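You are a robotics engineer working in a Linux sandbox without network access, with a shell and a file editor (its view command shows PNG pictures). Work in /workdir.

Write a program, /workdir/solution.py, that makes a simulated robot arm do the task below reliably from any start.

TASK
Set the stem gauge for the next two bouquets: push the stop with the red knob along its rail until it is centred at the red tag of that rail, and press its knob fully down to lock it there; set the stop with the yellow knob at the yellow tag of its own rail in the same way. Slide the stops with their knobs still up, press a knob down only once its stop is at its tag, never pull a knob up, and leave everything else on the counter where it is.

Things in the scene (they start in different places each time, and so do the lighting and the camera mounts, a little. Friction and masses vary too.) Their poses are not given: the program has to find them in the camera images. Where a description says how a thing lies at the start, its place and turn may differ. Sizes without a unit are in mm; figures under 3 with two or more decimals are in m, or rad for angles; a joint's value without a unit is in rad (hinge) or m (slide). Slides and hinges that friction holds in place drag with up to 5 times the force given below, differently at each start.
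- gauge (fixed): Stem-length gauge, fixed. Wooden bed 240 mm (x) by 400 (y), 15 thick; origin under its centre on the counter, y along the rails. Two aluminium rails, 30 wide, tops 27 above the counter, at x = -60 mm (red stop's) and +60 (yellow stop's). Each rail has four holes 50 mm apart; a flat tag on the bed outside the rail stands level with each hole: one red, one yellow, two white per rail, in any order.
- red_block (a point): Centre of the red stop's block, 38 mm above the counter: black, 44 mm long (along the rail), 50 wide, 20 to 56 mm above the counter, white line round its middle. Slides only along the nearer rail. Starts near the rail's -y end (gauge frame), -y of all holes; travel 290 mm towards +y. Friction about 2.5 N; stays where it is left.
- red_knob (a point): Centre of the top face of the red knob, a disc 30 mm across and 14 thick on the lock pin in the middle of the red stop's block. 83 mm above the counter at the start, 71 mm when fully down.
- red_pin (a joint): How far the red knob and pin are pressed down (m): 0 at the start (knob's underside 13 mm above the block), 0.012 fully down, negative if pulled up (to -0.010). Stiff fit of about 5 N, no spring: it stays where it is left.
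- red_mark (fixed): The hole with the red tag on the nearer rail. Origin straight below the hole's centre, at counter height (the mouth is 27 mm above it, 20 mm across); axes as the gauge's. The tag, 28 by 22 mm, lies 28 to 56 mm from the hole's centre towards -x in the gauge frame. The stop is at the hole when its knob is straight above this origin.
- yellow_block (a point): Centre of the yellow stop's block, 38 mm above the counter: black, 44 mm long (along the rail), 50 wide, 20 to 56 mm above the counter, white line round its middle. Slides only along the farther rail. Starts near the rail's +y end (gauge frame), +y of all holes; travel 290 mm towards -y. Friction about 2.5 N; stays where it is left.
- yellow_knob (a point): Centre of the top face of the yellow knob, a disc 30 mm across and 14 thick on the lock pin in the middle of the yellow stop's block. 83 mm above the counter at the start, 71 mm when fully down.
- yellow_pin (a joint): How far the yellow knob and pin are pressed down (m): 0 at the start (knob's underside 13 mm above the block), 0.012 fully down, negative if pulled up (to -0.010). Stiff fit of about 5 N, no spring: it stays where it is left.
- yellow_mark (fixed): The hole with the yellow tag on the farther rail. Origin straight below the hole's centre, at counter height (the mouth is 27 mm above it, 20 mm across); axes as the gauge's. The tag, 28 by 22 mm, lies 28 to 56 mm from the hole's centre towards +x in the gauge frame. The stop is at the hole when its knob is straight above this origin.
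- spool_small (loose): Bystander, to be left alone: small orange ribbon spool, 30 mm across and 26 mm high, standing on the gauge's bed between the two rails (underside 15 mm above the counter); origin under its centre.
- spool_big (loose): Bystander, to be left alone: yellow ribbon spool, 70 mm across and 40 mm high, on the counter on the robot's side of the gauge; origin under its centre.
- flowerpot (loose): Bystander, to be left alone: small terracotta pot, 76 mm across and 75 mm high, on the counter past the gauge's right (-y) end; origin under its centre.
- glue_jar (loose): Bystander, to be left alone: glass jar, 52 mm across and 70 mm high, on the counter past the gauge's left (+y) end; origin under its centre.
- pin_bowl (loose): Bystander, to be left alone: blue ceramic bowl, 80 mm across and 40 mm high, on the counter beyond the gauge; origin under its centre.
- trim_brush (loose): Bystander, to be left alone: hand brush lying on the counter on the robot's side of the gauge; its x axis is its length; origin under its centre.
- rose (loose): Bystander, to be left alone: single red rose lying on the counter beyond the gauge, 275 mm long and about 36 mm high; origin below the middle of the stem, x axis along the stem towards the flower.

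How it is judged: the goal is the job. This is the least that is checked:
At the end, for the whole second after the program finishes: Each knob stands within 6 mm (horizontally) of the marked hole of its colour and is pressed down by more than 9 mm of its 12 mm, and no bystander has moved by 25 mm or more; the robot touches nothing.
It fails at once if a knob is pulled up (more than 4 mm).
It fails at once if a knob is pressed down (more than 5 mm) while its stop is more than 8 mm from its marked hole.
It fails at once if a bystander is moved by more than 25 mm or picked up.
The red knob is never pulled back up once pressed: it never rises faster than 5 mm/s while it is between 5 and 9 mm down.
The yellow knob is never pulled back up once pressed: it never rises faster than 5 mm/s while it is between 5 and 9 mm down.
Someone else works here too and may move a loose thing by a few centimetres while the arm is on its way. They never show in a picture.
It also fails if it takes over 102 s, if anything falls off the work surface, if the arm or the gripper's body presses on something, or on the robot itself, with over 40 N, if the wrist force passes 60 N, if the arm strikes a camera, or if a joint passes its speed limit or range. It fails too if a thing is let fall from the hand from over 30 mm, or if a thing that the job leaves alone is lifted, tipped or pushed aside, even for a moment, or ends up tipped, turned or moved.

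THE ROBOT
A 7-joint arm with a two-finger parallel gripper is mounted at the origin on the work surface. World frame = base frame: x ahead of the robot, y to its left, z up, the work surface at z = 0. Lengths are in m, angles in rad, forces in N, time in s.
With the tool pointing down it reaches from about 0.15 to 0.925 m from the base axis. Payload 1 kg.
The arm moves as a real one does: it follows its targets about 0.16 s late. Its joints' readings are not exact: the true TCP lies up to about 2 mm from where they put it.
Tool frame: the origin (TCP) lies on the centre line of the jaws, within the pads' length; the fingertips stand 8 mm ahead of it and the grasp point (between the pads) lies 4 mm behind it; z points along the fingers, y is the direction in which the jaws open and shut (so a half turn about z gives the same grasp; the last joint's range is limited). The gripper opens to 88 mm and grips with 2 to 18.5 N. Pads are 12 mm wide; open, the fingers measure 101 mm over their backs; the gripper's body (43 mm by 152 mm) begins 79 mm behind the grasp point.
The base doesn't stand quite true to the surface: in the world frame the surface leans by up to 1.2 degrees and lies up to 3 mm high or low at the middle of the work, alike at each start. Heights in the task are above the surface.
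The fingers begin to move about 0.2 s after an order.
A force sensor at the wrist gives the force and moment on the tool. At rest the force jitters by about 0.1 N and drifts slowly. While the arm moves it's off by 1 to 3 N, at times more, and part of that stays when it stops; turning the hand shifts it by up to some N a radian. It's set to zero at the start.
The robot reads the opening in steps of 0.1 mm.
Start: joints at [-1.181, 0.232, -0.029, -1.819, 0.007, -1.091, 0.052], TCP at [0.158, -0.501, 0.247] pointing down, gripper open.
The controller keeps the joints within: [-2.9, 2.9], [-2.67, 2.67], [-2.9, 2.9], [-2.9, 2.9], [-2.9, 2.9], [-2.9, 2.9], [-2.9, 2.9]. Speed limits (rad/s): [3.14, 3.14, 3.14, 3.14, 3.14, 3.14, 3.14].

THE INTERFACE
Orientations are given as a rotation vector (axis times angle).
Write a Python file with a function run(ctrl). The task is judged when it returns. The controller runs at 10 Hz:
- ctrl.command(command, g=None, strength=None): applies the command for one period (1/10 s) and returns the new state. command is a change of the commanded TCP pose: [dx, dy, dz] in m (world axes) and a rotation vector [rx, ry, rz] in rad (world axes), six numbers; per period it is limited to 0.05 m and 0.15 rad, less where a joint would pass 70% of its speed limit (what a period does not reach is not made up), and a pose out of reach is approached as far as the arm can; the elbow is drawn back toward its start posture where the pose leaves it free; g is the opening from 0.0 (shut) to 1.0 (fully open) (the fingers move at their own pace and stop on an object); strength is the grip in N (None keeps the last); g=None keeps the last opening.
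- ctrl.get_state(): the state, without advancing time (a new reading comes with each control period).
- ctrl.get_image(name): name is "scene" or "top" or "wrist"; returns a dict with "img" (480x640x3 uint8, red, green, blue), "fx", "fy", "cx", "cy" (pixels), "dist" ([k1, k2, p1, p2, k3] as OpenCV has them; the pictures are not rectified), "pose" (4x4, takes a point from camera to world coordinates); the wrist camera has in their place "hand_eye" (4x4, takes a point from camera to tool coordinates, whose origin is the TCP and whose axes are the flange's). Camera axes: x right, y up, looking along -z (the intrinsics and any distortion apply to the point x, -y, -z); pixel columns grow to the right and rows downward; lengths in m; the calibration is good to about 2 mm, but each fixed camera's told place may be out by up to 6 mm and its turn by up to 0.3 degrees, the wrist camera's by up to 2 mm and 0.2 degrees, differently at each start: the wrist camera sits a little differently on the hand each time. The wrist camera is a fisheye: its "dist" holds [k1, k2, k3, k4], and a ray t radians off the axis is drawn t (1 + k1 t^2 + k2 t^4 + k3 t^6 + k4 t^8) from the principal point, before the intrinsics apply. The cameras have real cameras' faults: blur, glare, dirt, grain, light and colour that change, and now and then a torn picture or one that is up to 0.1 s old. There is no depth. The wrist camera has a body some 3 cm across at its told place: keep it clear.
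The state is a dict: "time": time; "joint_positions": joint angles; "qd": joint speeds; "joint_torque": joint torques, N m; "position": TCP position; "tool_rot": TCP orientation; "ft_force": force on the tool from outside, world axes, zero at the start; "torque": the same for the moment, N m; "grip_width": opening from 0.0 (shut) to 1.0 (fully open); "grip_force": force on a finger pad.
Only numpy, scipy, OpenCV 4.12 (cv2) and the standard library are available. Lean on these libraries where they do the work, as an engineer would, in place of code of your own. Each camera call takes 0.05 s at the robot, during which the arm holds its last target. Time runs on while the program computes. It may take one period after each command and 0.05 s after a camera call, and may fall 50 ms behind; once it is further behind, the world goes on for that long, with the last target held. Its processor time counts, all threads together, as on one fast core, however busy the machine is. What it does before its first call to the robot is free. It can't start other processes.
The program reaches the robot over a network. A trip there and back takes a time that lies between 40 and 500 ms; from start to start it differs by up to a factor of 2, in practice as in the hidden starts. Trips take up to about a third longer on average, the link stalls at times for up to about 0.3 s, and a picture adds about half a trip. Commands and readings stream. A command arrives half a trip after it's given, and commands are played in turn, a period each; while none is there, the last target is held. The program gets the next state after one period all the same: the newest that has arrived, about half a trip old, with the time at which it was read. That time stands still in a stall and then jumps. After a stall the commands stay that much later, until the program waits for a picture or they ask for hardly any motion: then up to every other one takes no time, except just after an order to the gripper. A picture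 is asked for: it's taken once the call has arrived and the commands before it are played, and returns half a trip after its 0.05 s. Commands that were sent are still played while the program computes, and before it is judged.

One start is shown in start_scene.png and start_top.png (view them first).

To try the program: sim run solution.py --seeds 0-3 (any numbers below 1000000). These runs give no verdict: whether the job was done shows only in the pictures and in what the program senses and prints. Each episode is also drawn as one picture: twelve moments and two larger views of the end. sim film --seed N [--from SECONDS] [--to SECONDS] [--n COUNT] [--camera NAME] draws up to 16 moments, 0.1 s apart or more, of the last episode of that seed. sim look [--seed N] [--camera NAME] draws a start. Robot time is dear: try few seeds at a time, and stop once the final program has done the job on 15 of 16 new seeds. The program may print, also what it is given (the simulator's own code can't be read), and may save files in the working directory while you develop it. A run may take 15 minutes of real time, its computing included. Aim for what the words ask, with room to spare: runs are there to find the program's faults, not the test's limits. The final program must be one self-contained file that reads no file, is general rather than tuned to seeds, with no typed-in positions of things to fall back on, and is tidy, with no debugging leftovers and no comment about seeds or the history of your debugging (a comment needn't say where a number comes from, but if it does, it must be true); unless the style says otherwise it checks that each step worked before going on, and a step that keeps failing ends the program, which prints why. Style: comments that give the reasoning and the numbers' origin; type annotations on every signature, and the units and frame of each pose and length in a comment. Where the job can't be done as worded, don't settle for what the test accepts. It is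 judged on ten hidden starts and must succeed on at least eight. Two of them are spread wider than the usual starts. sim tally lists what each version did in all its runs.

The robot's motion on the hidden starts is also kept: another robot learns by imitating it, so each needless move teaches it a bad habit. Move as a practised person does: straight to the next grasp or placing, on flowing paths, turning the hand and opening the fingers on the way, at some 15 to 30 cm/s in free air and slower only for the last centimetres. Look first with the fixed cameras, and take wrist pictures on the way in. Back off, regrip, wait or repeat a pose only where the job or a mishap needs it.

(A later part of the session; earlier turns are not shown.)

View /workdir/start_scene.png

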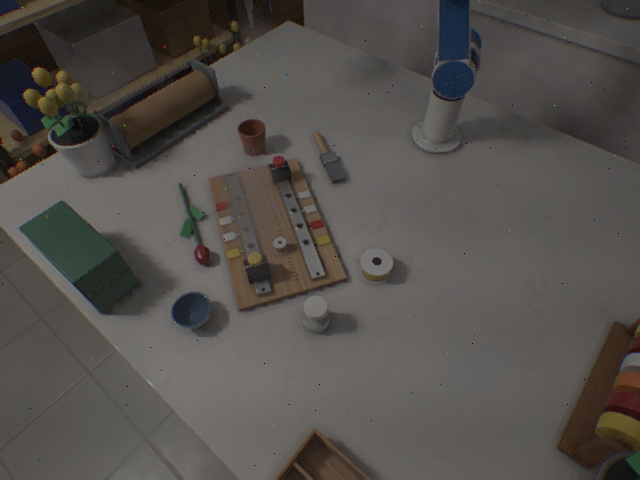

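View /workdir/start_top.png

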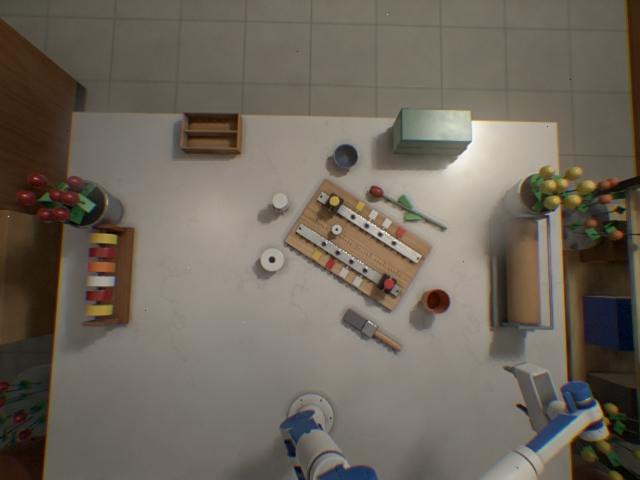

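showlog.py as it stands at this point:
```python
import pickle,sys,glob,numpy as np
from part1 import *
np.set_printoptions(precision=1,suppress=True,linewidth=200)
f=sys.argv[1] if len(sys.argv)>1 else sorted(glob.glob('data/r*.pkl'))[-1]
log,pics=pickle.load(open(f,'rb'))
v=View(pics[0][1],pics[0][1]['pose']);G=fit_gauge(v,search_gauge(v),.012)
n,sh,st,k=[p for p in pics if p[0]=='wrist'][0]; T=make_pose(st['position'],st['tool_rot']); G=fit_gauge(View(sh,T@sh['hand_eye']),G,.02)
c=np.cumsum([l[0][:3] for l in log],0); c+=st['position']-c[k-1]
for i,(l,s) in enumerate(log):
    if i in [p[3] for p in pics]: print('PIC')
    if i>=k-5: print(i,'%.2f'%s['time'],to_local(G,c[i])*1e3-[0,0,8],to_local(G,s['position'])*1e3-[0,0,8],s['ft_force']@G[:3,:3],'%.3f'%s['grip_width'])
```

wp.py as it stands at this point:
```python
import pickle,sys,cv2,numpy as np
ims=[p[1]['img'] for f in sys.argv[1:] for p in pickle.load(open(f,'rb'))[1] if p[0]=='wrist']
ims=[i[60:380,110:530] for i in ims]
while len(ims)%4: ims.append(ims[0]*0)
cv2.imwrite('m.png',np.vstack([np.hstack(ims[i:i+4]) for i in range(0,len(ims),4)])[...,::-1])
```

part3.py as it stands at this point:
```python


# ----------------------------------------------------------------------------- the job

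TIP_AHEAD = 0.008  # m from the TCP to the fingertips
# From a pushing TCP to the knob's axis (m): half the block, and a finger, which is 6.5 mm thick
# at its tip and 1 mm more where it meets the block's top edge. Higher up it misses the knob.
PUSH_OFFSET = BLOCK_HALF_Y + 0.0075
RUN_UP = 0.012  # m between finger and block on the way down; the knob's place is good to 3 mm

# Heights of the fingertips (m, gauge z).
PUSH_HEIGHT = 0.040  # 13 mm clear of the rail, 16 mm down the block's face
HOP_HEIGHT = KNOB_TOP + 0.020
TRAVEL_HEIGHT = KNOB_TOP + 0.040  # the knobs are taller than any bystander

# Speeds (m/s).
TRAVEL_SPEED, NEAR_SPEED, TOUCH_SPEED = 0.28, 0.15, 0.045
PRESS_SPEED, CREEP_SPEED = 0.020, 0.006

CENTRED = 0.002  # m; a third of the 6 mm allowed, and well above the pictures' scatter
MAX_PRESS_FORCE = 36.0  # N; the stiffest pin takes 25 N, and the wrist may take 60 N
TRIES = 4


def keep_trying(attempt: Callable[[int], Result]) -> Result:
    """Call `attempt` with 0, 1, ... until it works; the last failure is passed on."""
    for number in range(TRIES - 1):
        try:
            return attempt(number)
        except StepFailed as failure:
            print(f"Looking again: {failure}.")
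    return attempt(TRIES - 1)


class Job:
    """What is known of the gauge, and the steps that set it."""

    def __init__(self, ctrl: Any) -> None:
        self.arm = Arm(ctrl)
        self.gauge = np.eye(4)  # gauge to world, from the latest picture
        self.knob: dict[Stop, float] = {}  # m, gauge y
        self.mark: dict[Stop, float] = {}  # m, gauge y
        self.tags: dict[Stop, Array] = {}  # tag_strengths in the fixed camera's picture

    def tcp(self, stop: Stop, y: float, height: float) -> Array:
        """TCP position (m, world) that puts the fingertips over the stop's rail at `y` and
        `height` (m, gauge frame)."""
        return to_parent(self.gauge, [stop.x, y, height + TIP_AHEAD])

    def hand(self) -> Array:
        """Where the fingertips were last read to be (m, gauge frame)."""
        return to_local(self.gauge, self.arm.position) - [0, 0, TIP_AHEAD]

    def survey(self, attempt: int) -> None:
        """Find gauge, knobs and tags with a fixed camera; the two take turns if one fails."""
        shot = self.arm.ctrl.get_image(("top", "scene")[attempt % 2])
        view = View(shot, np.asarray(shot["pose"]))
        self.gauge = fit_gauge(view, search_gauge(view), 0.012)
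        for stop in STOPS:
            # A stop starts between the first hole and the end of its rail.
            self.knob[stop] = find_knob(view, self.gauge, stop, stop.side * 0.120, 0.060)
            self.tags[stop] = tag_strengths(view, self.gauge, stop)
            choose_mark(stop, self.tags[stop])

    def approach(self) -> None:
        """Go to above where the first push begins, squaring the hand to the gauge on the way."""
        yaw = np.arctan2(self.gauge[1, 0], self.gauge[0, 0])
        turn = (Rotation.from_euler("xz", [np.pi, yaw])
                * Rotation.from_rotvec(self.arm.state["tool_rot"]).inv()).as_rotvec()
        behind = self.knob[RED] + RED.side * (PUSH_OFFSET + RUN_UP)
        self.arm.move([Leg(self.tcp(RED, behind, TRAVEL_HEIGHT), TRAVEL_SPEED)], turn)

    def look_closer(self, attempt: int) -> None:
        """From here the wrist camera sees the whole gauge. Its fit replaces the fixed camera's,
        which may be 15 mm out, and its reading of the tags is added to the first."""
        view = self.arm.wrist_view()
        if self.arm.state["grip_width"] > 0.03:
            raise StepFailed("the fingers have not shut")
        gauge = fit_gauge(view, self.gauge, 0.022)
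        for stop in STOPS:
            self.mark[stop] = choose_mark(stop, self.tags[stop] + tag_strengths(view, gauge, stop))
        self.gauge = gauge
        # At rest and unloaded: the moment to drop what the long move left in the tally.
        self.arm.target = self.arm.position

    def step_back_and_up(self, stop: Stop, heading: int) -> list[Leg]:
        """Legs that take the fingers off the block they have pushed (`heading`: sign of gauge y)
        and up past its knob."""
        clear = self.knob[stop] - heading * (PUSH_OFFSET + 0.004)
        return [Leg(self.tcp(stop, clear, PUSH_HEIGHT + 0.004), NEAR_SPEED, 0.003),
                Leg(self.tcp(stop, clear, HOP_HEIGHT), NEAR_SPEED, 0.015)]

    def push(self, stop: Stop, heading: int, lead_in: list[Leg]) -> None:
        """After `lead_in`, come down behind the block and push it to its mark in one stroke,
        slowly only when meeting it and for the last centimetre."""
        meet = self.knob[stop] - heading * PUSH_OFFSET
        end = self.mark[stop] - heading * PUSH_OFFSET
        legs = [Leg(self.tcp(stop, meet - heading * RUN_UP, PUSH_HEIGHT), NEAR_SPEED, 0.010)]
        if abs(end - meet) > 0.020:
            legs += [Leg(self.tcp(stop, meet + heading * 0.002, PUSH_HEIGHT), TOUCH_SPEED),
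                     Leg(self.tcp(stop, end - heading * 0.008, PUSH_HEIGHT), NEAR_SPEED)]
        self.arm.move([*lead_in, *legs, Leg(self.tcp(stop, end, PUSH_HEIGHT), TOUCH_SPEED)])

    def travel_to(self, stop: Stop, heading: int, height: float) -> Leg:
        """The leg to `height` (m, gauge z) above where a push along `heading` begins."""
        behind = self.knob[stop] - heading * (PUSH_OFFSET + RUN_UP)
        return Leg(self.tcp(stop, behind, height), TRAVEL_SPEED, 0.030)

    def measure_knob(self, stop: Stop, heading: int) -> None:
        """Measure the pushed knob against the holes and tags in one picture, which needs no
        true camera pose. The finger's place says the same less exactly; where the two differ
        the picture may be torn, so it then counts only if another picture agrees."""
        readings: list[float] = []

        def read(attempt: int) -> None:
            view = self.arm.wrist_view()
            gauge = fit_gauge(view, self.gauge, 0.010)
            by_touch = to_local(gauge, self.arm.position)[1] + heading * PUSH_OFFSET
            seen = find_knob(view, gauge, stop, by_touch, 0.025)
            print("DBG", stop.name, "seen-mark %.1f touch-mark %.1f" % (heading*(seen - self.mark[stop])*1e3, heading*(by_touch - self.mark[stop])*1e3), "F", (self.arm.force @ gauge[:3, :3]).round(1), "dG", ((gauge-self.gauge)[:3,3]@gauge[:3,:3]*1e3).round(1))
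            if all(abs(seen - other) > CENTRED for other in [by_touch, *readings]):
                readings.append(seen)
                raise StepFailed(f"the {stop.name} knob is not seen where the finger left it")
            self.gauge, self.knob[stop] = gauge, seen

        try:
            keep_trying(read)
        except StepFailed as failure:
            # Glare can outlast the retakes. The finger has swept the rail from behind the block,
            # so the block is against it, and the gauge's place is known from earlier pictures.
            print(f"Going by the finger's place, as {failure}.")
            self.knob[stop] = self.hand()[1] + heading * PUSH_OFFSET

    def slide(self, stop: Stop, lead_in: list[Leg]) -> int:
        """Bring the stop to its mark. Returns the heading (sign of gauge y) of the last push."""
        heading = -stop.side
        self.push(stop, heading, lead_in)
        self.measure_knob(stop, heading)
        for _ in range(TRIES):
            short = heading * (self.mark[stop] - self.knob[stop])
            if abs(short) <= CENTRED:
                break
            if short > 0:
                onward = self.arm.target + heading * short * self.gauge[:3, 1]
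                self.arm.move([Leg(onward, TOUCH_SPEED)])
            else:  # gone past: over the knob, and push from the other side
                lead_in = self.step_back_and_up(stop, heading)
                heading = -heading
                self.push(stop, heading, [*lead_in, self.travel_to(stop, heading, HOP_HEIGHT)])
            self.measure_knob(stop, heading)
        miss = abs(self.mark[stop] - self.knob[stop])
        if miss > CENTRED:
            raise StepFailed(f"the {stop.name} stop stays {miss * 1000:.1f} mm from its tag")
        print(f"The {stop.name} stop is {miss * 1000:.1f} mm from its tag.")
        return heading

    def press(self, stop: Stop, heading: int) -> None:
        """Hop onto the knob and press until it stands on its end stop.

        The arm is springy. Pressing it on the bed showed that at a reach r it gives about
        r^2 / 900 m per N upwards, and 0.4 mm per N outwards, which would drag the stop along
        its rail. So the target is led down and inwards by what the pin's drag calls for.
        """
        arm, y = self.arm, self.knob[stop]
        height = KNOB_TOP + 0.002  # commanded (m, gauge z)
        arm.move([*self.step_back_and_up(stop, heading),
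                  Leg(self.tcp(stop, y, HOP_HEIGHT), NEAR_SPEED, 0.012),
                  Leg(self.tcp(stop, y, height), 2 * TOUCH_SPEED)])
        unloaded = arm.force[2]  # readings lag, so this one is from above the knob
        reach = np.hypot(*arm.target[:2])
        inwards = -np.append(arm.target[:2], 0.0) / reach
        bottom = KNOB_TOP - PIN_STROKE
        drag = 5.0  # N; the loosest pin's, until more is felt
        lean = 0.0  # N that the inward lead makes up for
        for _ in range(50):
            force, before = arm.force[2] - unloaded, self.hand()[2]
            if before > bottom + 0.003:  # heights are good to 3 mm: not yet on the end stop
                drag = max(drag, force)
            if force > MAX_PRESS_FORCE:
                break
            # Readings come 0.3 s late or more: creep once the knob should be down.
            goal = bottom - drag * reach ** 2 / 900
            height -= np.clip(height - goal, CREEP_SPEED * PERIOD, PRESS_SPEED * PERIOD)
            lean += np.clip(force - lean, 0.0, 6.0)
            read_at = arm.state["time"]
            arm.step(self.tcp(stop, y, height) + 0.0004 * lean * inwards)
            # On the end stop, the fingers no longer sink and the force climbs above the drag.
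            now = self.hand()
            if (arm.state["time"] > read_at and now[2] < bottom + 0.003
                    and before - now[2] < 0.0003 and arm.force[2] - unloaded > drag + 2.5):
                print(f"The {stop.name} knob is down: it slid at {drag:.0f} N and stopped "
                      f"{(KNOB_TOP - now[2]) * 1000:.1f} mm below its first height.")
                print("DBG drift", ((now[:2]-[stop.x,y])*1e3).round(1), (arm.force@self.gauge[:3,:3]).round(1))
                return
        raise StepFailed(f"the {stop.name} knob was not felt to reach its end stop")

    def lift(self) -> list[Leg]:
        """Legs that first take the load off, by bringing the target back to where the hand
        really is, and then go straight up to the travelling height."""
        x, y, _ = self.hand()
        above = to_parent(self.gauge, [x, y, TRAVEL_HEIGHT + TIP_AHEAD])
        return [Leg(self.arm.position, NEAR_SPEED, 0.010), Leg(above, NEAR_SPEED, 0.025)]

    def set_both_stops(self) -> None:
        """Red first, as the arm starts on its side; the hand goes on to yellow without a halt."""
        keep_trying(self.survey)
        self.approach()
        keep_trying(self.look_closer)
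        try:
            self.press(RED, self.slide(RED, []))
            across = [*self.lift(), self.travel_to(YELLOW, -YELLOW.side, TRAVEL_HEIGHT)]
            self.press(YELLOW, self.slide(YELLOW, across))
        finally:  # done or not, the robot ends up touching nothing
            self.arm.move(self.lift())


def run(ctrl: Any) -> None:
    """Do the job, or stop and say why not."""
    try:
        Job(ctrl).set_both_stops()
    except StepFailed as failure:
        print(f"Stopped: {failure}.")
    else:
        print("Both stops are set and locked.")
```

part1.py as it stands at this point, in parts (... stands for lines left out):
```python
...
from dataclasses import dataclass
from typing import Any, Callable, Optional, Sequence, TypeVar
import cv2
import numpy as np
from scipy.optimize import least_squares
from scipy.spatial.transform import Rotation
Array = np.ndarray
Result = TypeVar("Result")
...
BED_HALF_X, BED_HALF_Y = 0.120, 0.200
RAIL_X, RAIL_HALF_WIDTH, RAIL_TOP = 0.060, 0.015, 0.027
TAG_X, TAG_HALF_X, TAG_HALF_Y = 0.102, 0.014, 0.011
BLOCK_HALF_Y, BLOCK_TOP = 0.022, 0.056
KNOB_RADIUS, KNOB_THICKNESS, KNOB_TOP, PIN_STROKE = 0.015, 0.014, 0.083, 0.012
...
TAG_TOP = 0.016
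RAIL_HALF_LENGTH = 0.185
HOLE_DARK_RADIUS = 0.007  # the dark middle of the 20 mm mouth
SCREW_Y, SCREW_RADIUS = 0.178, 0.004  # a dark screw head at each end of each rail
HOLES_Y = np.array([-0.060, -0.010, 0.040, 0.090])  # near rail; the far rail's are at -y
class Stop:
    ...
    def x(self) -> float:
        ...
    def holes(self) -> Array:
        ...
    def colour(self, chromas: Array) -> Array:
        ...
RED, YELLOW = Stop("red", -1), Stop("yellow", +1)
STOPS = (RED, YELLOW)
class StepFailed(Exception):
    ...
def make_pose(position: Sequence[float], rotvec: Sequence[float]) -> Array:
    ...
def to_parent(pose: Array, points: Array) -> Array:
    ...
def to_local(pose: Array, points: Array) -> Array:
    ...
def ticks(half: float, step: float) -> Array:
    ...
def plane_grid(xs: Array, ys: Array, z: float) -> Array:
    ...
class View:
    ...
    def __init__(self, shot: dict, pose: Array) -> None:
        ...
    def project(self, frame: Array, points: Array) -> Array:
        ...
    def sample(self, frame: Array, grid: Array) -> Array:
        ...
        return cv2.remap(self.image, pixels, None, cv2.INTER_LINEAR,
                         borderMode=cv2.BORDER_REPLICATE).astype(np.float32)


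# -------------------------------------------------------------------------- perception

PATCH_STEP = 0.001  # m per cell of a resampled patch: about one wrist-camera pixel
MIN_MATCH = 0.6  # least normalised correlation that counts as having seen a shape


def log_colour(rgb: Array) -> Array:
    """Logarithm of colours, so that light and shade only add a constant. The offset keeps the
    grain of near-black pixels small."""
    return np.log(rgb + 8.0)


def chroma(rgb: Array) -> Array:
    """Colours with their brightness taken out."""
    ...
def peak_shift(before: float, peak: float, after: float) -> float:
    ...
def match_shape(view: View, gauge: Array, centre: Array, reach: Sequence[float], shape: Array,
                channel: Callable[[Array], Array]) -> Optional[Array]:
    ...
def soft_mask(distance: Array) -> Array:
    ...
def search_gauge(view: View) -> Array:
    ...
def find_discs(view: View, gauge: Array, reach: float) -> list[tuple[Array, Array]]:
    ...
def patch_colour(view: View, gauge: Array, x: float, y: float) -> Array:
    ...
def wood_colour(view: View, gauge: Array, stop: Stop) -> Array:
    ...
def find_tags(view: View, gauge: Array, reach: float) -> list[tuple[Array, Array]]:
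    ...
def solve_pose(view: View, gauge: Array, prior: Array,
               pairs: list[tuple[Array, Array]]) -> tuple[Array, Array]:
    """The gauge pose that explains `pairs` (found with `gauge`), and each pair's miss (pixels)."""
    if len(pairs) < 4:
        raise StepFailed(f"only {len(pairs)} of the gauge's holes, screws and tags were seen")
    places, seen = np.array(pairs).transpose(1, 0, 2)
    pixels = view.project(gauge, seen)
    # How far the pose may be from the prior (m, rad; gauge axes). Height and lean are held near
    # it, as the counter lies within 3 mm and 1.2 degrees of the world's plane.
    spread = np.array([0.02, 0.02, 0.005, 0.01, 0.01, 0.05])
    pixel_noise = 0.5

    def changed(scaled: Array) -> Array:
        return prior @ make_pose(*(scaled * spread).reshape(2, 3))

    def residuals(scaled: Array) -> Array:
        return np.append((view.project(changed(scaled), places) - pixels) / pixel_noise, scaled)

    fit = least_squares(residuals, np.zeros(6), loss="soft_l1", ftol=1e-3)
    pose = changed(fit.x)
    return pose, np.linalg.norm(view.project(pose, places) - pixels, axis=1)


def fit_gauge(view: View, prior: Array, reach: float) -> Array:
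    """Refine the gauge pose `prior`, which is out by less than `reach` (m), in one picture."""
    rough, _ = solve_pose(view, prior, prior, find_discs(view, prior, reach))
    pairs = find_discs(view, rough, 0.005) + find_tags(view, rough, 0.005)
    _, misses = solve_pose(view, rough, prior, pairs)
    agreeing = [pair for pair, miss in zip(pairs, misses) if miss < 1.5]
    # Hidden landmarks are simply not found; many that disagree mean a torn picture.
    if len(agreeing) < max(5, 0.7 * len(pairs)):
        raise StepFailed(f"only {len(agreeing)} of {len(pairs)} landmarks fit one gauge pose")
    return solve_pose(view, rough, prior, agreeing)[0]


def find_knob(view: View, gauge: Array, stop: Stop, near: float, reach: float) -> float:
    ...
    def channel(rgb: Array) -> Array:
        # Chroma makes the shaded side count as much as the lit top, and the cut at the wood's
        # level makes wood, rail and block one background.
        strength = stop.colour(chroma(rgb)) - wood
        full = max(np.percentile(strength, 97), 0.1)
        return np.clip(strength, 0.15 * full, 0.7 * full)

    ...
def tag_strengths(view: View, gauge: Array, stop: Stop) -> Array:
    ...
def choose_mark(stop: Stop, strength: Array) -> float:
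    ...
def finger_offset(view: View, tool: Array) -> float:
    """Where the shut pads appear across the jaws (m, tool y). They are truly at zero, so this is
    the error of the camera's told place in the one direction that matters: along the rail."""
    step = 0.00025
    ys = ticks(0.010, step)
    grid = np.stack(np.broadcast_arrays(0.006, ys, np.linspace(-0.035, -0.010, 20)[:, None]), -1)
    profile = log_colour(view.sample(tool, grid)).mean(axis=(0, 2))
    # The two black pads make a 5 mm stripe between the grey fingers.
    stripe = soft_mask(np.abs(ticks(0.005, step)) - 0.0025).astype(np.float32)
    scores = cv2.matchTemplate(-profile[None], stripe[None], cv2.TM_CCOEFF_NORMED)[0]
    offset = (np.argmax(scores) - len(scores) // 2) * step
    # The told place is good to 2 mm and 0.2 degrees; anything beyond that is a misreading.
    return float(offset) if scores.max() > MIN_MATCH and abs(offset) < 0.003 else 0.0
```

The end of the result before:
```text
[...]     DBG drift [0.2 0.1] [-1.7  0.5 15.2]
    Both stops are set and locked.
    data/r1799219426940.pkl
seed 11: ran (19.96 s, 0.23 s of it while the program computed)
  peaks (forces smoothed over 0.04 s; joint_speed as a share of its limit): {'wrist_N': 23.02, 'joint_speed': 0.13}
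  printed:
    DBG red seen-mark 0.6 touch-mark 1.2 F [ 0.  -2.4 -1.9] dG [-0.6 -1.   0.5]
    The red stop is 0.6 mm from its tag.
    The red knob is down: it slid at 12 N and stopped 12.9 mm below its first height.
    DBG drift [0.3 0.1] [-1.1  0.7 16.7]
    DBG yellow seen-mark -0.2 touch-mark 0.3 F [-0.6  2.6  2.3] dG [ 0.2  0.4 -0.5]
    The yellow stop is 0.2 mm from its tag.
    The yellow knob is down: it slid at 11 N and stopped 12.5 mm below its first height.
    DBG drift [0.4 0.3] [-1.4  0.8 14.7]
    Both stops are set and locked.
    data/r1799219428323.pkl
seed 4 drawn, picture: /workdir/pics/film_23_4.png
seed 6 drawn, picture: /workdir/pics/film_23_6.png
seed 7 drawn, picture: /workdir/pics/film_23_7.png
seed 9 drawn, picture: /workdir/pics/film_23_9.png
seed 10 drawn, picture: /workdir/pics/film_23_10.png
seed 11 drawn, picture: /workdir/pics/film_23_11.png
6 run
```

```bash
cd /workdir; python3 - <<'E'
import re
def sub(f,*prs):
    p=open(f).read()
    for a,b in prs:
        assert p.count(a)==1,a
        p=p.replace(a,b)
    open(f,'w').write(p)
p=open('part3.py').read(); open('part3.py','w').write(''.join(l for l in p.splitlines(True) if 'DBG' not in l))
sub('part3.py',
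("CENTRED = 0.002  # m; a third of the 6 mm allowed, and well above the pictures' scatter",
 "CENTRED = 0.0025  # m; under half the 6 mm allowed, leaving 1 mm each for measuring and pressing\nAGREEING = 0.002  # m; finger and picture normally place a knob within 1 mm of each other"),
("abs(seen - other) > CENTRED","abs(seen - other) > AGREEING"),
('''                print(f"The {stop.name} knob is down: it slid at {drag:.0f} N and stopped "
                      f"{(KNOB_TOP - now[2]) * 1000:.1f} mm below its first height.")
''','''                print(f"The {stop.name} knob slid down at {drag:.0f} N and met its end stop, "
                      f"{abs(now[1] - self.mark[stop]) * 1000:.1f} mm from its tag.")
'''),
('''        behind = self.knob[RED] + RED.side * (PUSH_OFFSET + RUN_UP)
        self.arm.move([Leg(self.tcp(RED, behind, TRAVEL_HEIGHT), TRAVEL_SPEED)], turn)
''','''        end = self.travel_to(RED, -RED.side, TRAVEL_HEIGHT).end
        # No faster than lets the hand turn at 1.2 rad/s; the controller allows 1.5.
        turning = 1.2 * np.linalg.norm(end - self.arm.target) / (np.linalg.norm(turn) + 1e-9)
        self.arm.move([Leg(end, min(TRAVEL_SPEED, turning))], turn)
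'''),
('''        print(f"The {stop.name} stop is {miss''','''        print(f"The {stop.name} stop is centred, {miss'''),
)
E
cat part1.py part2.py part3.py > solution.py
cat > fault.py <<'E'

_push=Job.push; _n=[0]
def _bad(self,stop,heading,lead_in):
    _n[0]+=1; m=self.mark[stop]
    self.mark[stop]=m+{1:.007,3:.008}.get(_n[0],0)
    _push(self,stop,heading,lead_in); self.mark[stop]=m
Job.push=_bad
_mk=Job.measure_knob
def _m(self,s,h): _mk(self,s,h); print('measured',s.name,h,round((self.knob[s]-self.mark[s])*1e3,1))
Job.measure_knob=_m
class _F:
    def __init__(s,c): s.c=c; s.k=0; s.command=c.command; s.get_state=c.get_state
    def get_image(s,n):
        im=dict(s.c.get_image(n)); s.k+=1; a=im['img']=im['img'].copy()
        if s.k==1: a[:]=np.random.randint(0,255,a.shape)
        if s.k==3: a[190:]=np.roll(a[190:],25,1)
        if s.k==5: a[280:]=np.roll(a[280:],9,1)
        if s.k>=9: a[265:335,325:400]=255
        return im
_r0=run
def run(ctrl): _r0(_F(ctrl))
E
cat solution.py fault.py logger.py > dev.py; sim run dev.py --seeds 12; python3 showlog.py 2>&1 | tail -3; python3 wp.py $(ls data/r*|tail -1)
```

View /workdir/m.png

```text
seed 12: ran (27.1 s, 0.76 s of it while the program computed)
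  peaks (forces smoothed over 0.04 s; joint_speed as a share of its limit): {'wrist_N': 20.82, 'joint_speed': 0.19}
  printed:
    Looking again: only 3 of the gauge's holes, screws and tags were seen.
    Looking again: the tags' colours on the red stop's rail are unclear.
    Looking again: the red knob is not seen where the finger left it.
    measured red 1 7.6
    measured red -1 1.4
    The red stop is centred, 1.4 mm from its tag.
    The red knob slid down at 12 N and met its end stop, 1.0 mm from its tag.
    measured yellow -1 6.4
    Looking again: the yellow knob was not seen on its rail.
    Looking again: the yellow knob was not seen on its rail.
    Looking again: the yellow knob was not seen on its rail.
    Going by the finger's place, as the yellow knob was not seen on its rail.
    measured yellow -1 -0.6
    The yellow stop is centred, 0.6 mm from its tag.
    The yellow knob slid down at 5 N and met its end stop, 0.1 mm from its tag.
    Both stops are set and locked.
    data/r1799219499280.pkl
seed 12 drawn, picture: /workdir/pics/film_24_12.png
1 run
212 25.43 [ 59.2 -90.2 113. ] [ 55.8 -91.9  70.8] [-0.2 -0.6 -1.1] 0.005
213 25.53 [ 59.2 -90.2 120.7] [ 55.9 -91.9  81.7] [-1.4 -0.5  1.1] 0.005
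214 25.63 [ 59.2 -90.2 123.3] [ 57.9 -91.3  96.5] [ 0.4 -0.2  1.1] 0.005
```

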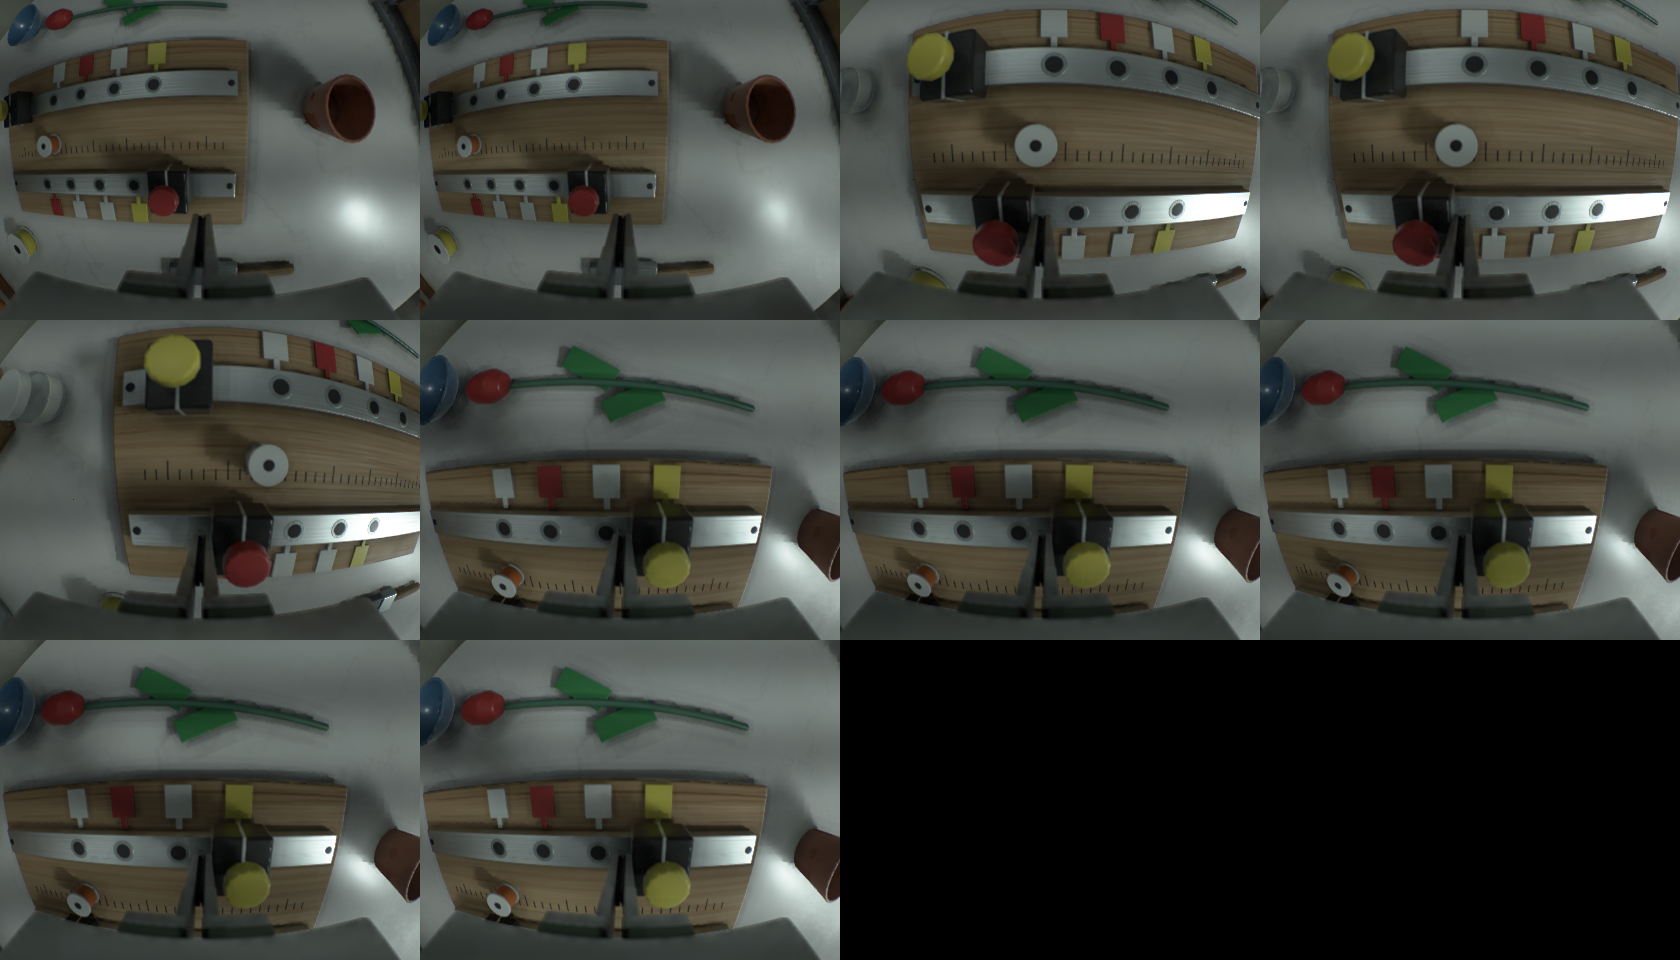

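```bash
cd /workdir; python3 - <<'E'
def sub(f,*prs):
    p=open(f).read()
    for a,b in prs:
        assert p.count(a)==1,a
        p=p.replace(a,b)
    open(f,'w').write(p)
sub('solution.py',
('''def fit_gauge(view: View, prior: Array, reach: float) -> Array:
    """Refine the gauge pose `prior`, which is out by less than `reach` (m), in one picture."""''',
'''def fit_gauge(view: View, prior: Array, reach: float, needed: int) -> Array:
    """Refine the gauge pose `prior`, which is out by less than `reach` (m), in one picture in
    which at least `needed` landmarks agree."""'''),
("max(5, 0.7 * len(pairs))","max(needed, 0.7 * len(pairs))"),
("as having seen a shape\n","as having seen a shape\n# Landmarks a fit needs. Each rail has ten (holes, tags, screws), so twelve take in both rails.\n# While the hand pushes, it and the block hide all but eight or nine on the far rail.\nWHOLE_GAUGE, ONE_RAIL = 12, 5\n"),
("search_gauge(view), 0.012)","search_gauge(view), 0.012, WHOLE_GAUGE)"),
("self.gauge, 0.022)","self.gauge, 0.022, WHOLE_GAUGE)"),
("self.gauge, 0.010)","self.gauge, 0.010, ONE_RAIL)"),
("    def changed(scaled: Array) -> Array:\n","    def changed(scaled: Array) -> Array:\n"),
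("    pixel_noise = 0.5\n","    pixel_noise = 0.5  # pixels\n"),
("        return np.clip(strength, 0.15","        return np.clip(strength, 0.15"),
("        full = max(np.percentile(strength, 97), 0.1)\n","        full = max(np.percentile(strength, 97), 0.1)  # the knob fills over 3% of the patch\n"),
('''    step = 0.00025
    ys = ticks(0.010, step)
''','''    step = 0.00025  # m
    # The pads' side that faces the camera (m, tool frame): they are 12 mm wide.
    ys = ticks(0.010, step)
'''),
("        for _ in range(50):\n","        for _ in range(50):  # 5 s: over twice what the stroke takes\n"),
)
E
awk 'length>100' solution.py; python3 -m pyflakes solution.py 2>&1 | head; sed -n '/the job$/,$p' solution.py; sim run solution.py --seeds 100-107
```

```text
    xs, ys = (ticks(r + cells // 2 * PATCH_STEP, PATCH_STEP) for r, cells in zip(reach, shape.shape))
# ----------------------------------------------------------------------------- the job

TIP_AHEAD = 0.008  # m from the TCP to the fingertips
# From a pushing TCP to the knob's axis (m): half the block, and a finger, which is 6.5 mm thick
# at its tip and 1 mm more where it meets the block's top edge. Higher up it misses the knob.
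PUSH_OFFSET = BLOCK_HALF_Y + 0.0075
RUN_UP = 0.012  # m between finger and block on the way down; the knob's place is good to 3 mm

# Heights of the fingertips (m, gauge z).
PUSH_HEIGHT = 0.040  # 13 mm clear of the rail, 16 mm down the block's face
HOP_HEIGHT = KNOB_TOP + 0.020
TRAVEL_HEIGHT = KNOB_TOP + 0.040  # the knobs are taller than any bystander

# Speeds (m/s).
TRAVEL_SPEED, NEAR_SPEED, TOUCH_SPEED = 0.28, 0.15, 0.045
PRESS_SPEED, CREEP_SPEED = 0.020, 0.006

CENTRED = 0.0025  # m; under half the 6 mm allowed, leaving 1 mm each for measuring and pressing
AGREEING = 0.002  # m; finger and picture normally place a knob within 1 mm of each other
MAX_PRESS_FORCE = 36.0  # N; the stiffest pin takes 25 N, and the wrist may take 60 N
TRIES = 4


def keep_trying(attempt: Callable[[int], Result]) -> Result:
    """Call `attempt` with 0, 1, ... until it works; the last failure is passed on."""
    for number in range(TRIES - 1):
        try:
            return attempt(number)
        except StepFailed as failure:
            print(f"Looking again: {failure}.")
    return attempt(TRIES - 1)


class Job:
    """What is known of the gauge, and the steps that set it."""

    def __init__(self, ctrl: Any) -> None:
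        self.arm = Arm(ctrl)
        self.gauge = np.eye(4)  # gauge to world, from the latest picture
        self.knob: dict[Stop, float] = {}  # m, gauge y
        self.mark: dict[Stop, float] = {}  # m, gauge y
        self.tags: dict[Stop, Array] = {}  # tag_strengths in the fixed camera's picture

    def tcp(self, stop: Stop, y: float, height: float) -> Array:
        """TCP position (m, world) that puts the fingertips over the stop's rail at `y` and
        `height` (m, gauge frame)."""
        return to_parent(self.gauge, [stop.x, y, height + TIP_AHEAD])

    def hand(self) -> Array:
        """Where the fingertips were last read to be (m, gauge frame)."""
        return to_local(self.gauge, self.arm.position) - [0, 0, TIP_AHEAD]

    def survey(self, attempt: int) -> None:
        """Find gauge, knobs and tags with a fixed camera; the two take turns if one fails."""
        shot = self.arm.ctrl.get_image(("top", "scene")[attempt % 2])
        view = View(shot, np.asarray(shot["pose"]))
        self.gauge = fit_gauge(view, search_gauge(view), 0.012, WHOLE_GAUGE)
        for stop in STOPS:
            # A stop starts between the first hole and the end of its rail.
            self.knob[stop] = find_knob(view, self.gauge, stop, stop.side * 0.120, 0.060)
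            self.tags[stop] = tag_strengths(view, self.gauge, stop)
            choose_mark(stop, self.tags[stop])

    def approach(self) -> None:
        """Go to above where the first push begins, squaring the hand to the gauge on the way."""
        yaw = np.arctan2(self.gauge[1, 0], self.gauge[0, 0])
        turn = (Rotation.from_euler("xz", [np.pi, yaw])
                * Rotation.from_rotvec(self.arm.state["tool_rot"]).inv()).as_rotvec()
        end = self.travel_to(RED, -RED.side, TRAVEL_HEIGHT).end
        # No faster than lets the hand turn at 1.2 rad/s; the controller allows 1.5.
        turning = 1.2 * np.linalg.norm(end - self.arm.target) / (np.linalg.norm(turn) + 1e-9)
        self.arm.move([Leg(end, min(TRAVEL_SPEED, turning))], turn)

    def look_closer(self, attempt: int) -> None:
        """From here the wrist camera sees the whole gauge. Its fit replaces the fixed camera's,
        which may be 15 mm out, and its reading of the tags is added to the first."""
        view = self.arm.wrist_view()
        if self.arm.state["grip_width"] > 0.03:
            raise StepFailed("the fingers have not shut")
        gauge = fit_gauge(view, self.gauge, 0.022, WHOLE_GAUGE)
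        for stop in STOPS:
            self.mark[stop] = choose_mark(stop, self.tags[stop] + tag_strengths(view, gauge, stop))
        self.gauge = gauge
        # At rest and unloaded: the moment to drop what the long move left in the tally.
        self.arm.target = self.arm.position

    def step_back_and_up(self, stop: Stop, heading: int) -> list[Leg]:
        """Legs that take the fingers off the block they have pushed (`heading`: sign of gauge y)
        and up past its knob."""
        clear = self.knob[stop] - heading * (PUSH_OFFSET + 0.004)
        return [Leg(self.tcp(stop, clear, PUSH_HEIGHT + 0.004), NEAR_SPEED, 0.003),
                Leg(self.tcp(stop, clear, HOP_HEIGHT), NEAR_SPEED, 0.015)]

    def push(self, stop: Stop, heading: int, lead_in: list[Leg]) -> None:
        """After `lead_in`, come down behind the block and push it to its mark in one stroke,
        slowly only when meeting it and for the last centimetre."""
        meet = self.knob[stop] - heading * PUSH_OFFSET
        end = self.mark[stop] - heading * PUSH_OFFSET
        legs = [Leg(self.tcp(stop, meet - heading * RUN_UP, PUSH_HEIGHT), NEAR_SPEED, 0.010)]
        if abs(end - meet) > 0.020:
            legs += [Leg(self.tcp(stop, meet + heading * 0.002, PUSH_HEIGHT), TOUCH_SPEED),
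                     Leg(self.tcp(stop, end - heading * 0.008, PUSH_HEIGHT), NEAR_SPEED)]
        self.arm.move([*lead_in, *legs, Leg(self.tcp(stop, end, PUSH_HEIGHT), TOUCH_SPEED)])

    def travel_to(self, stop: Stop, heading: int, height: float) -> Leg:
        """The leg to `height` (m, gauge z) above where a push along `heading` begins."""
        behind = self.knob[stop] - heading * (PUSH_OFFSET + RUN_UP)
        return Leg(self.tcp(stop, behind, height), TRAVEL_SPEED, 0.030)

    def measure_knob(self, stop: Stop, heading: int) -> None:
        """Measure the pushed knob against the holes and tags in one picture, which needs no
        true camera pose. The finger's place says the same less exactly; where the two differ
        the picture may be torn, so it then counts only if another picture agrees."""
        readings: list[float] = []

        def read(attempt: int) -> None:
            view = self.arm.wrist_view()
            gauge = fit_gauge(view, self.gauge, 0.010, ONE_RAIL)
            by_touch = to_local(gauge, self.arm.position)[1] + heading * PUSH_OFFSET
            seen = find_knob(view, gauge, stop, by_touch, 0.025)
            if all(abs(seen - other) > AGREEING for other in [by_touch, *readings]):
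                readings.append(seen)
                raise StepFailed(f"the {stop.name} knob is not seen where the finger left it")
            self.gauge, self.knob[stop] = gauge, seen

        try:
            keep_trying(read)
        except StepFailed as failure:
            # Glare can outlast the retakes. The finger has swept the rail from behind the block,
            # so the block is against it, and the gauge's place is known from earlier pictures.
            print(f"Going by the finger's place, as {failure}.")
            self.knob[stop] = self.hand()[1] + heading * PUSH_OFFSET

    def slide(self, stop: Stop, lead_in: list[Leg]) -> int:
        """Bring the stop to its mark. Returns the heading (sign of gauge y) of the last push."""
        heading = -stop.side
        self.push(stop, heading, lead_in)
        self.measure_knob(stop, heading)
        for _ in range(TRIES):
            short = heading * (self.mark[stop] - self.knob[stop])
            if abs(short) <= CENTRED:
                break
            if short > 0:
                onward = self.arm.target + heading * short * self.gauge[:3, 1]
                self.arm.move([Leg(onward, TOUCH_SPEED)])
            else:  # gone past: over the knob, and push from the other side
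                lead_in = self.step_back_and_up(stop, heading)
                heading = -heading
                self.push(stop, heading, [*lead_in, self.travel_to(stop, heading, HOP_HEIGHT)])
            self.measure_knob(stop, heading)
        miss = abs(self.mark[stop] - self.knob[stop])
        if miss > CENTRED:
            raise StepFailed(f"the {stop.name} stop stays {miss * 1000:.1f} mm from its tag")
        print(f"The {stop.name} stop is centred, {miss * 1000:.1f} mm from its tag.")
        return heading

    def press(self, stop: Stop, heading: int) -> None:
        """Hop onto the knob and press until it stands on its end stop.

        The arm is springy. Pressing it on the bed showed that at a reach r it gives about
        r^2 / 900 m per N upwards, and 0.4 mm per N outwards, which would drag the stop along
        its rail. So the target is led down and inwards by what the pin's drag calls for.
        """
        arm, y = self.arm, self.knob[stop]
        height = KNOB_TOP + 0.002  # commanded (m, gauge z)
        arm.move([*self.step_back_and_up(stop, heading),
                  Leg(self.tcp(stop, y, HOP_HEIGHT), NEAR_SPEED, 0.012),
                  Leg(self.tcp(stop, y, height), 2 * TOUCH_SPEED)])
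        unloaded = arm.force[2]  # readings lag, so this one is from above the knob
        reach = np.hypot(*arm.target[:2])
        inwards = -np.append(arm.target[:2], 0.0) / reach
        bottom = KNOB_TOP - PIN_STROKE
        drag = 5.0  # N; the loosest pin's, until more is felt
        lean = 0.0  # N that the inward lead makes up for
        for _ in range(50):  # 5 s: over twice what the stroke takes
            force, before = arm.force[2] - unloaded, self.hand()[2]
            if before > bottom + 0.003:  # heights are good to 3 mm: not yet on the end stop
                drag = max(drag, force)
            if force > MAX_PRESS_FORCE:
                break
            # Readings come 0.3 s late or more: creep once the knob should be down.
            goal = bottom - drag * reach ** 2 / 900
            height -= np.clip(height - goal, CREEP_SPEED * PERIOD, PRESS_SPEED * PERIOD)
            lean += np.clip(force - lean, 0.0, 6.0)
            read_at = arm.state["time"]
            arm.step(self.tcp(stop, y, height) + 0.0004 * lean * inwards)
            # On the end stop, the fingers no longer sink and the force climbs above the drag.
            now = self.hand()
            if (arm.state["time"] > read_at and now[2] < bottom + 0.003
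                    and before - now[2] < 0.0003 and arm.force[2] - unloaded > drag + 2.5):
                print(f"The {stop.name} knob slid down at {drag:.0f} N and met its end stop, "
                      f"{abs(now[1] - self.mark[stop]) * 1000:.1f} mm from its tag.")
                return
        raise StepFailed(f"the {stop.name} knob was not felt to reach its end stop")

    def lift(self) -> list[Leg]:
        """Legs that first take the load off, by bringing the target back to where the hand
        really is, and then go straight up to the travelling height."""
        x, y, _ = self.hand()
        above = to_parent(self.gauge, [x, y, TRAVEL_HEIGHT + TIP_AHEAD])
        return [Leg(self.arm.position, NEAR_SPEED, 0.010), Leg(above, NEAR_SPEED, 0.025)]

    def set_both_stops(self) -> None:
        """Red first, as the arm starts on its side; the hand goes on to yellow without a halt."""
        keep_trying(self.survey)
        self.approach()
        keep_trying(self.look_closer)
        try:
            self.press(RED, self.slide(RED, []))
            across = [*self.lift(), self.travel_to(YELLOW, -YELLOW.side, TRAVEL_HEIGHT)]
            self.press(YELLOW, self.slide(YELLOW, across))
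        finally:  # done or not, the robot ends up touching nothing
            self.arm.move(self.lift())


def run(ctrl: Any) -> None:
    """Do the job, or stop and say why not."""
    try:
        Job(ctrl).set_both_stops()
    except StepFailed as failure:
        print(f"Stopped: {failure}.")
    else:
        print("Both stops are set and locked.")
seed 100: ran (19.05 s, 0.23 s of it while the program computed)
  peaks (forces smoothed over 0.04 s; joint_speed as a share of its limit): {'wrist_N': 23.5, 'joint_speed': 0.15}
  printed:
    The red stop is centred, 0.1 mm from its tag.
    The red knob slid down at 11 N and met its end stop, 0.2 mm from its tag.
    The yellow stop is centred, 0.2 mm from its tag.
    The yellow knob slid down at 12 N and met its end stop, 0.5 mm from its tag.
    Both stops are set and locked.
seed 101: ran (19.39 s, 0.06 s of it while the program computed)
  peaks (forces smoothed over 0.04 s; joint_speed as a share of its limit): {'wrist_N': 31.7, 'joint_speed': 0.14}
  printed:
    The red stop is centred, 0.7 mm from its tag.
    The red knob slid down at 12 N and met its end stop, 0.7 mm from its tag.
    The yellow stop is centred, 0.9 mm from its tag.
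    The yellow knob slid down at 5 N and met its end stop, 1.0 mm from its tag.
    Both stops are set and locked.
seed 102: ran (20.05 s, 0.24 s of it while the program computed)
  peaks (forces smoothed over 0.04 s; joint_speed as a share of its limit): {'wrist_N': 25.4, 'joint_speed': 0.16}
  printed:
    The red stop is centred, 0.3 mm from its tag.
    The red knob slid down at 12 N and met its end stop, 0.4 mm from its tag.
    The yellow stop is centred, 0.6 mm from its tag.
    The yellow knob slid down at 11 N and met its end stop, 0.4 mm from its tag.
    Both stops are set and locked.
seed 103: ran (18.61 s, 0.24 s of it while the program computed)
  peaks (forces smoothed over 0.04 s; joint_speed as a share of its limit): {'wrist_N': 25.43, 'joint_speed': 0.15}
  printed:
    The red stop is centred, 0.3 mm from its tag.
    The red knob slid down at 11 N and met its end stop, 0.5 mm from its tag.
    The yellow stop is centred, 0.1 mm from its tag.
    The yellow knob slid down at 12 N and met its end stop, 0.3 mm from its tag.
    Both stops are set and locked.
seed 104: ran (18.88 s, 0.17 s of it while the program computed)
  peaks (forces smoothed over 0.04 s; joint_speed as a share of its limit): {'wrist_N': 25.28, 'joint_speed': 0.16}
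  printed:
    The red stop is centred, 0.2 mm from its tag.
    The red knob slid down at 12 N and met its end stop, 0.1 mm from its tag.
    The yellow stop is centred, 0.2 mm from its tag.
    The yellow knob slid down at 12 N and met its end stop, 0.4 mm from its tag.
    Both stops are set and locked.
seed 105: ran (19.72 s, 0.05 s of it while the program computed)
  peaks (forces smoothed over 0.04 s; joint_speed as a share of its limit): {'wrist_N': 25.98, 'joint_speed': 0.14}
  printed:
    The red stop is centred, 0.2 mm from its tag.
    The red knob slid down at 12 N and met its end stop, 0.3 mm from its tag.
    The yellow stop is centred, 1.2 mm from its tag.
    The yellow knob slid down at 6 N and met its end stop, 1.3 mm from its tag.
    Both stops are set and locked.
seed 106: ran (20.79 s, 0.36 s of it while the program computed)
  peaks (forces smoothed over 0.04 s; joint_speed as a share of its limit): {'wrist_N': 24.63, 'joint_speed': 0.17}
  printed:
    The red stop is centred, 0.8 mm from its tag.
    The red knob slid down at 12 N and met its end stop, 0.6 mm from its tag.
    The yellow stop is centred, 0.0 mm from its tag.
    The yellow knob slid down at 12 N and met its end stop, 0.2 mm from its tag.
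    Both stops are set and locked.
seed 107: ran (19.78 s, 0.18 s of it while the program computed)
  peaks (forces smoothed over 0.04 s; joint_speed as a share of its limit): {'wrist_N': 27.04, 'joint_speed': 0.14}
  printed:
    The red stop is centred, 0.5 mm from its tag.
    The red knob slid down at 11 N and met its end stop, 0.4 mm from its tag.
    The yellow stop is centred, 0.5 mm from its tag.
    The yellow knob slid down at 9 N and met its end stop, 0.2 mm from its tag.
    Both stops are set and locked.
seed 100 drawn, picture: /workdir/pics/film_32_100.png
seed 101 drawn, picture: /workdir/pics/film_32_101.png
seed 102 drawn, picture: /workdir/pics/film_32_102.png
seed 103 drawn, picture: /workdir/pics/film_32_103.png
seed 104 drawn, picture: /workdir/pics/film_32_104.png
seed 105 drawn, picture: /workdir/pics/film_32_105.png
seed 106 drawn, picture: /workdir/pics/film_32_106.png
seed 107 drawn, picture: /workdir/pics/film_32_107.png
8 run
```

View /workdir/pics/film_32_101.png

```bash
cd /workdir; sim film --seed 101 --from 14.5 --to 19.3 --n 16 --camera wrist; ls -t pics | head -2
```

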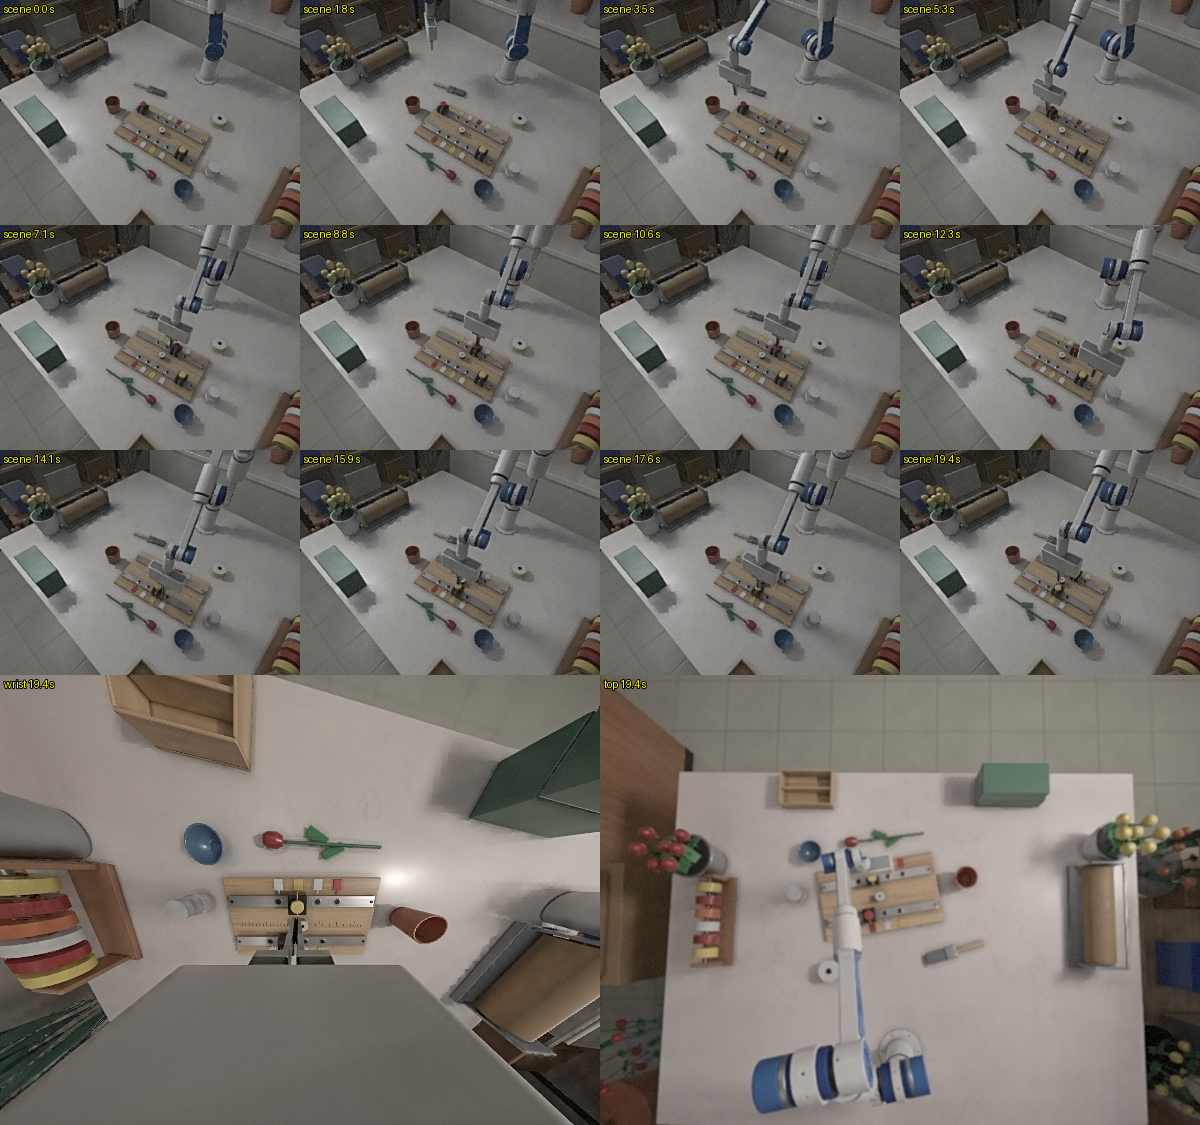

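```text
picture: /workdir/pics/part_1_101.png
part_1_101.png
film_32_107.png
```

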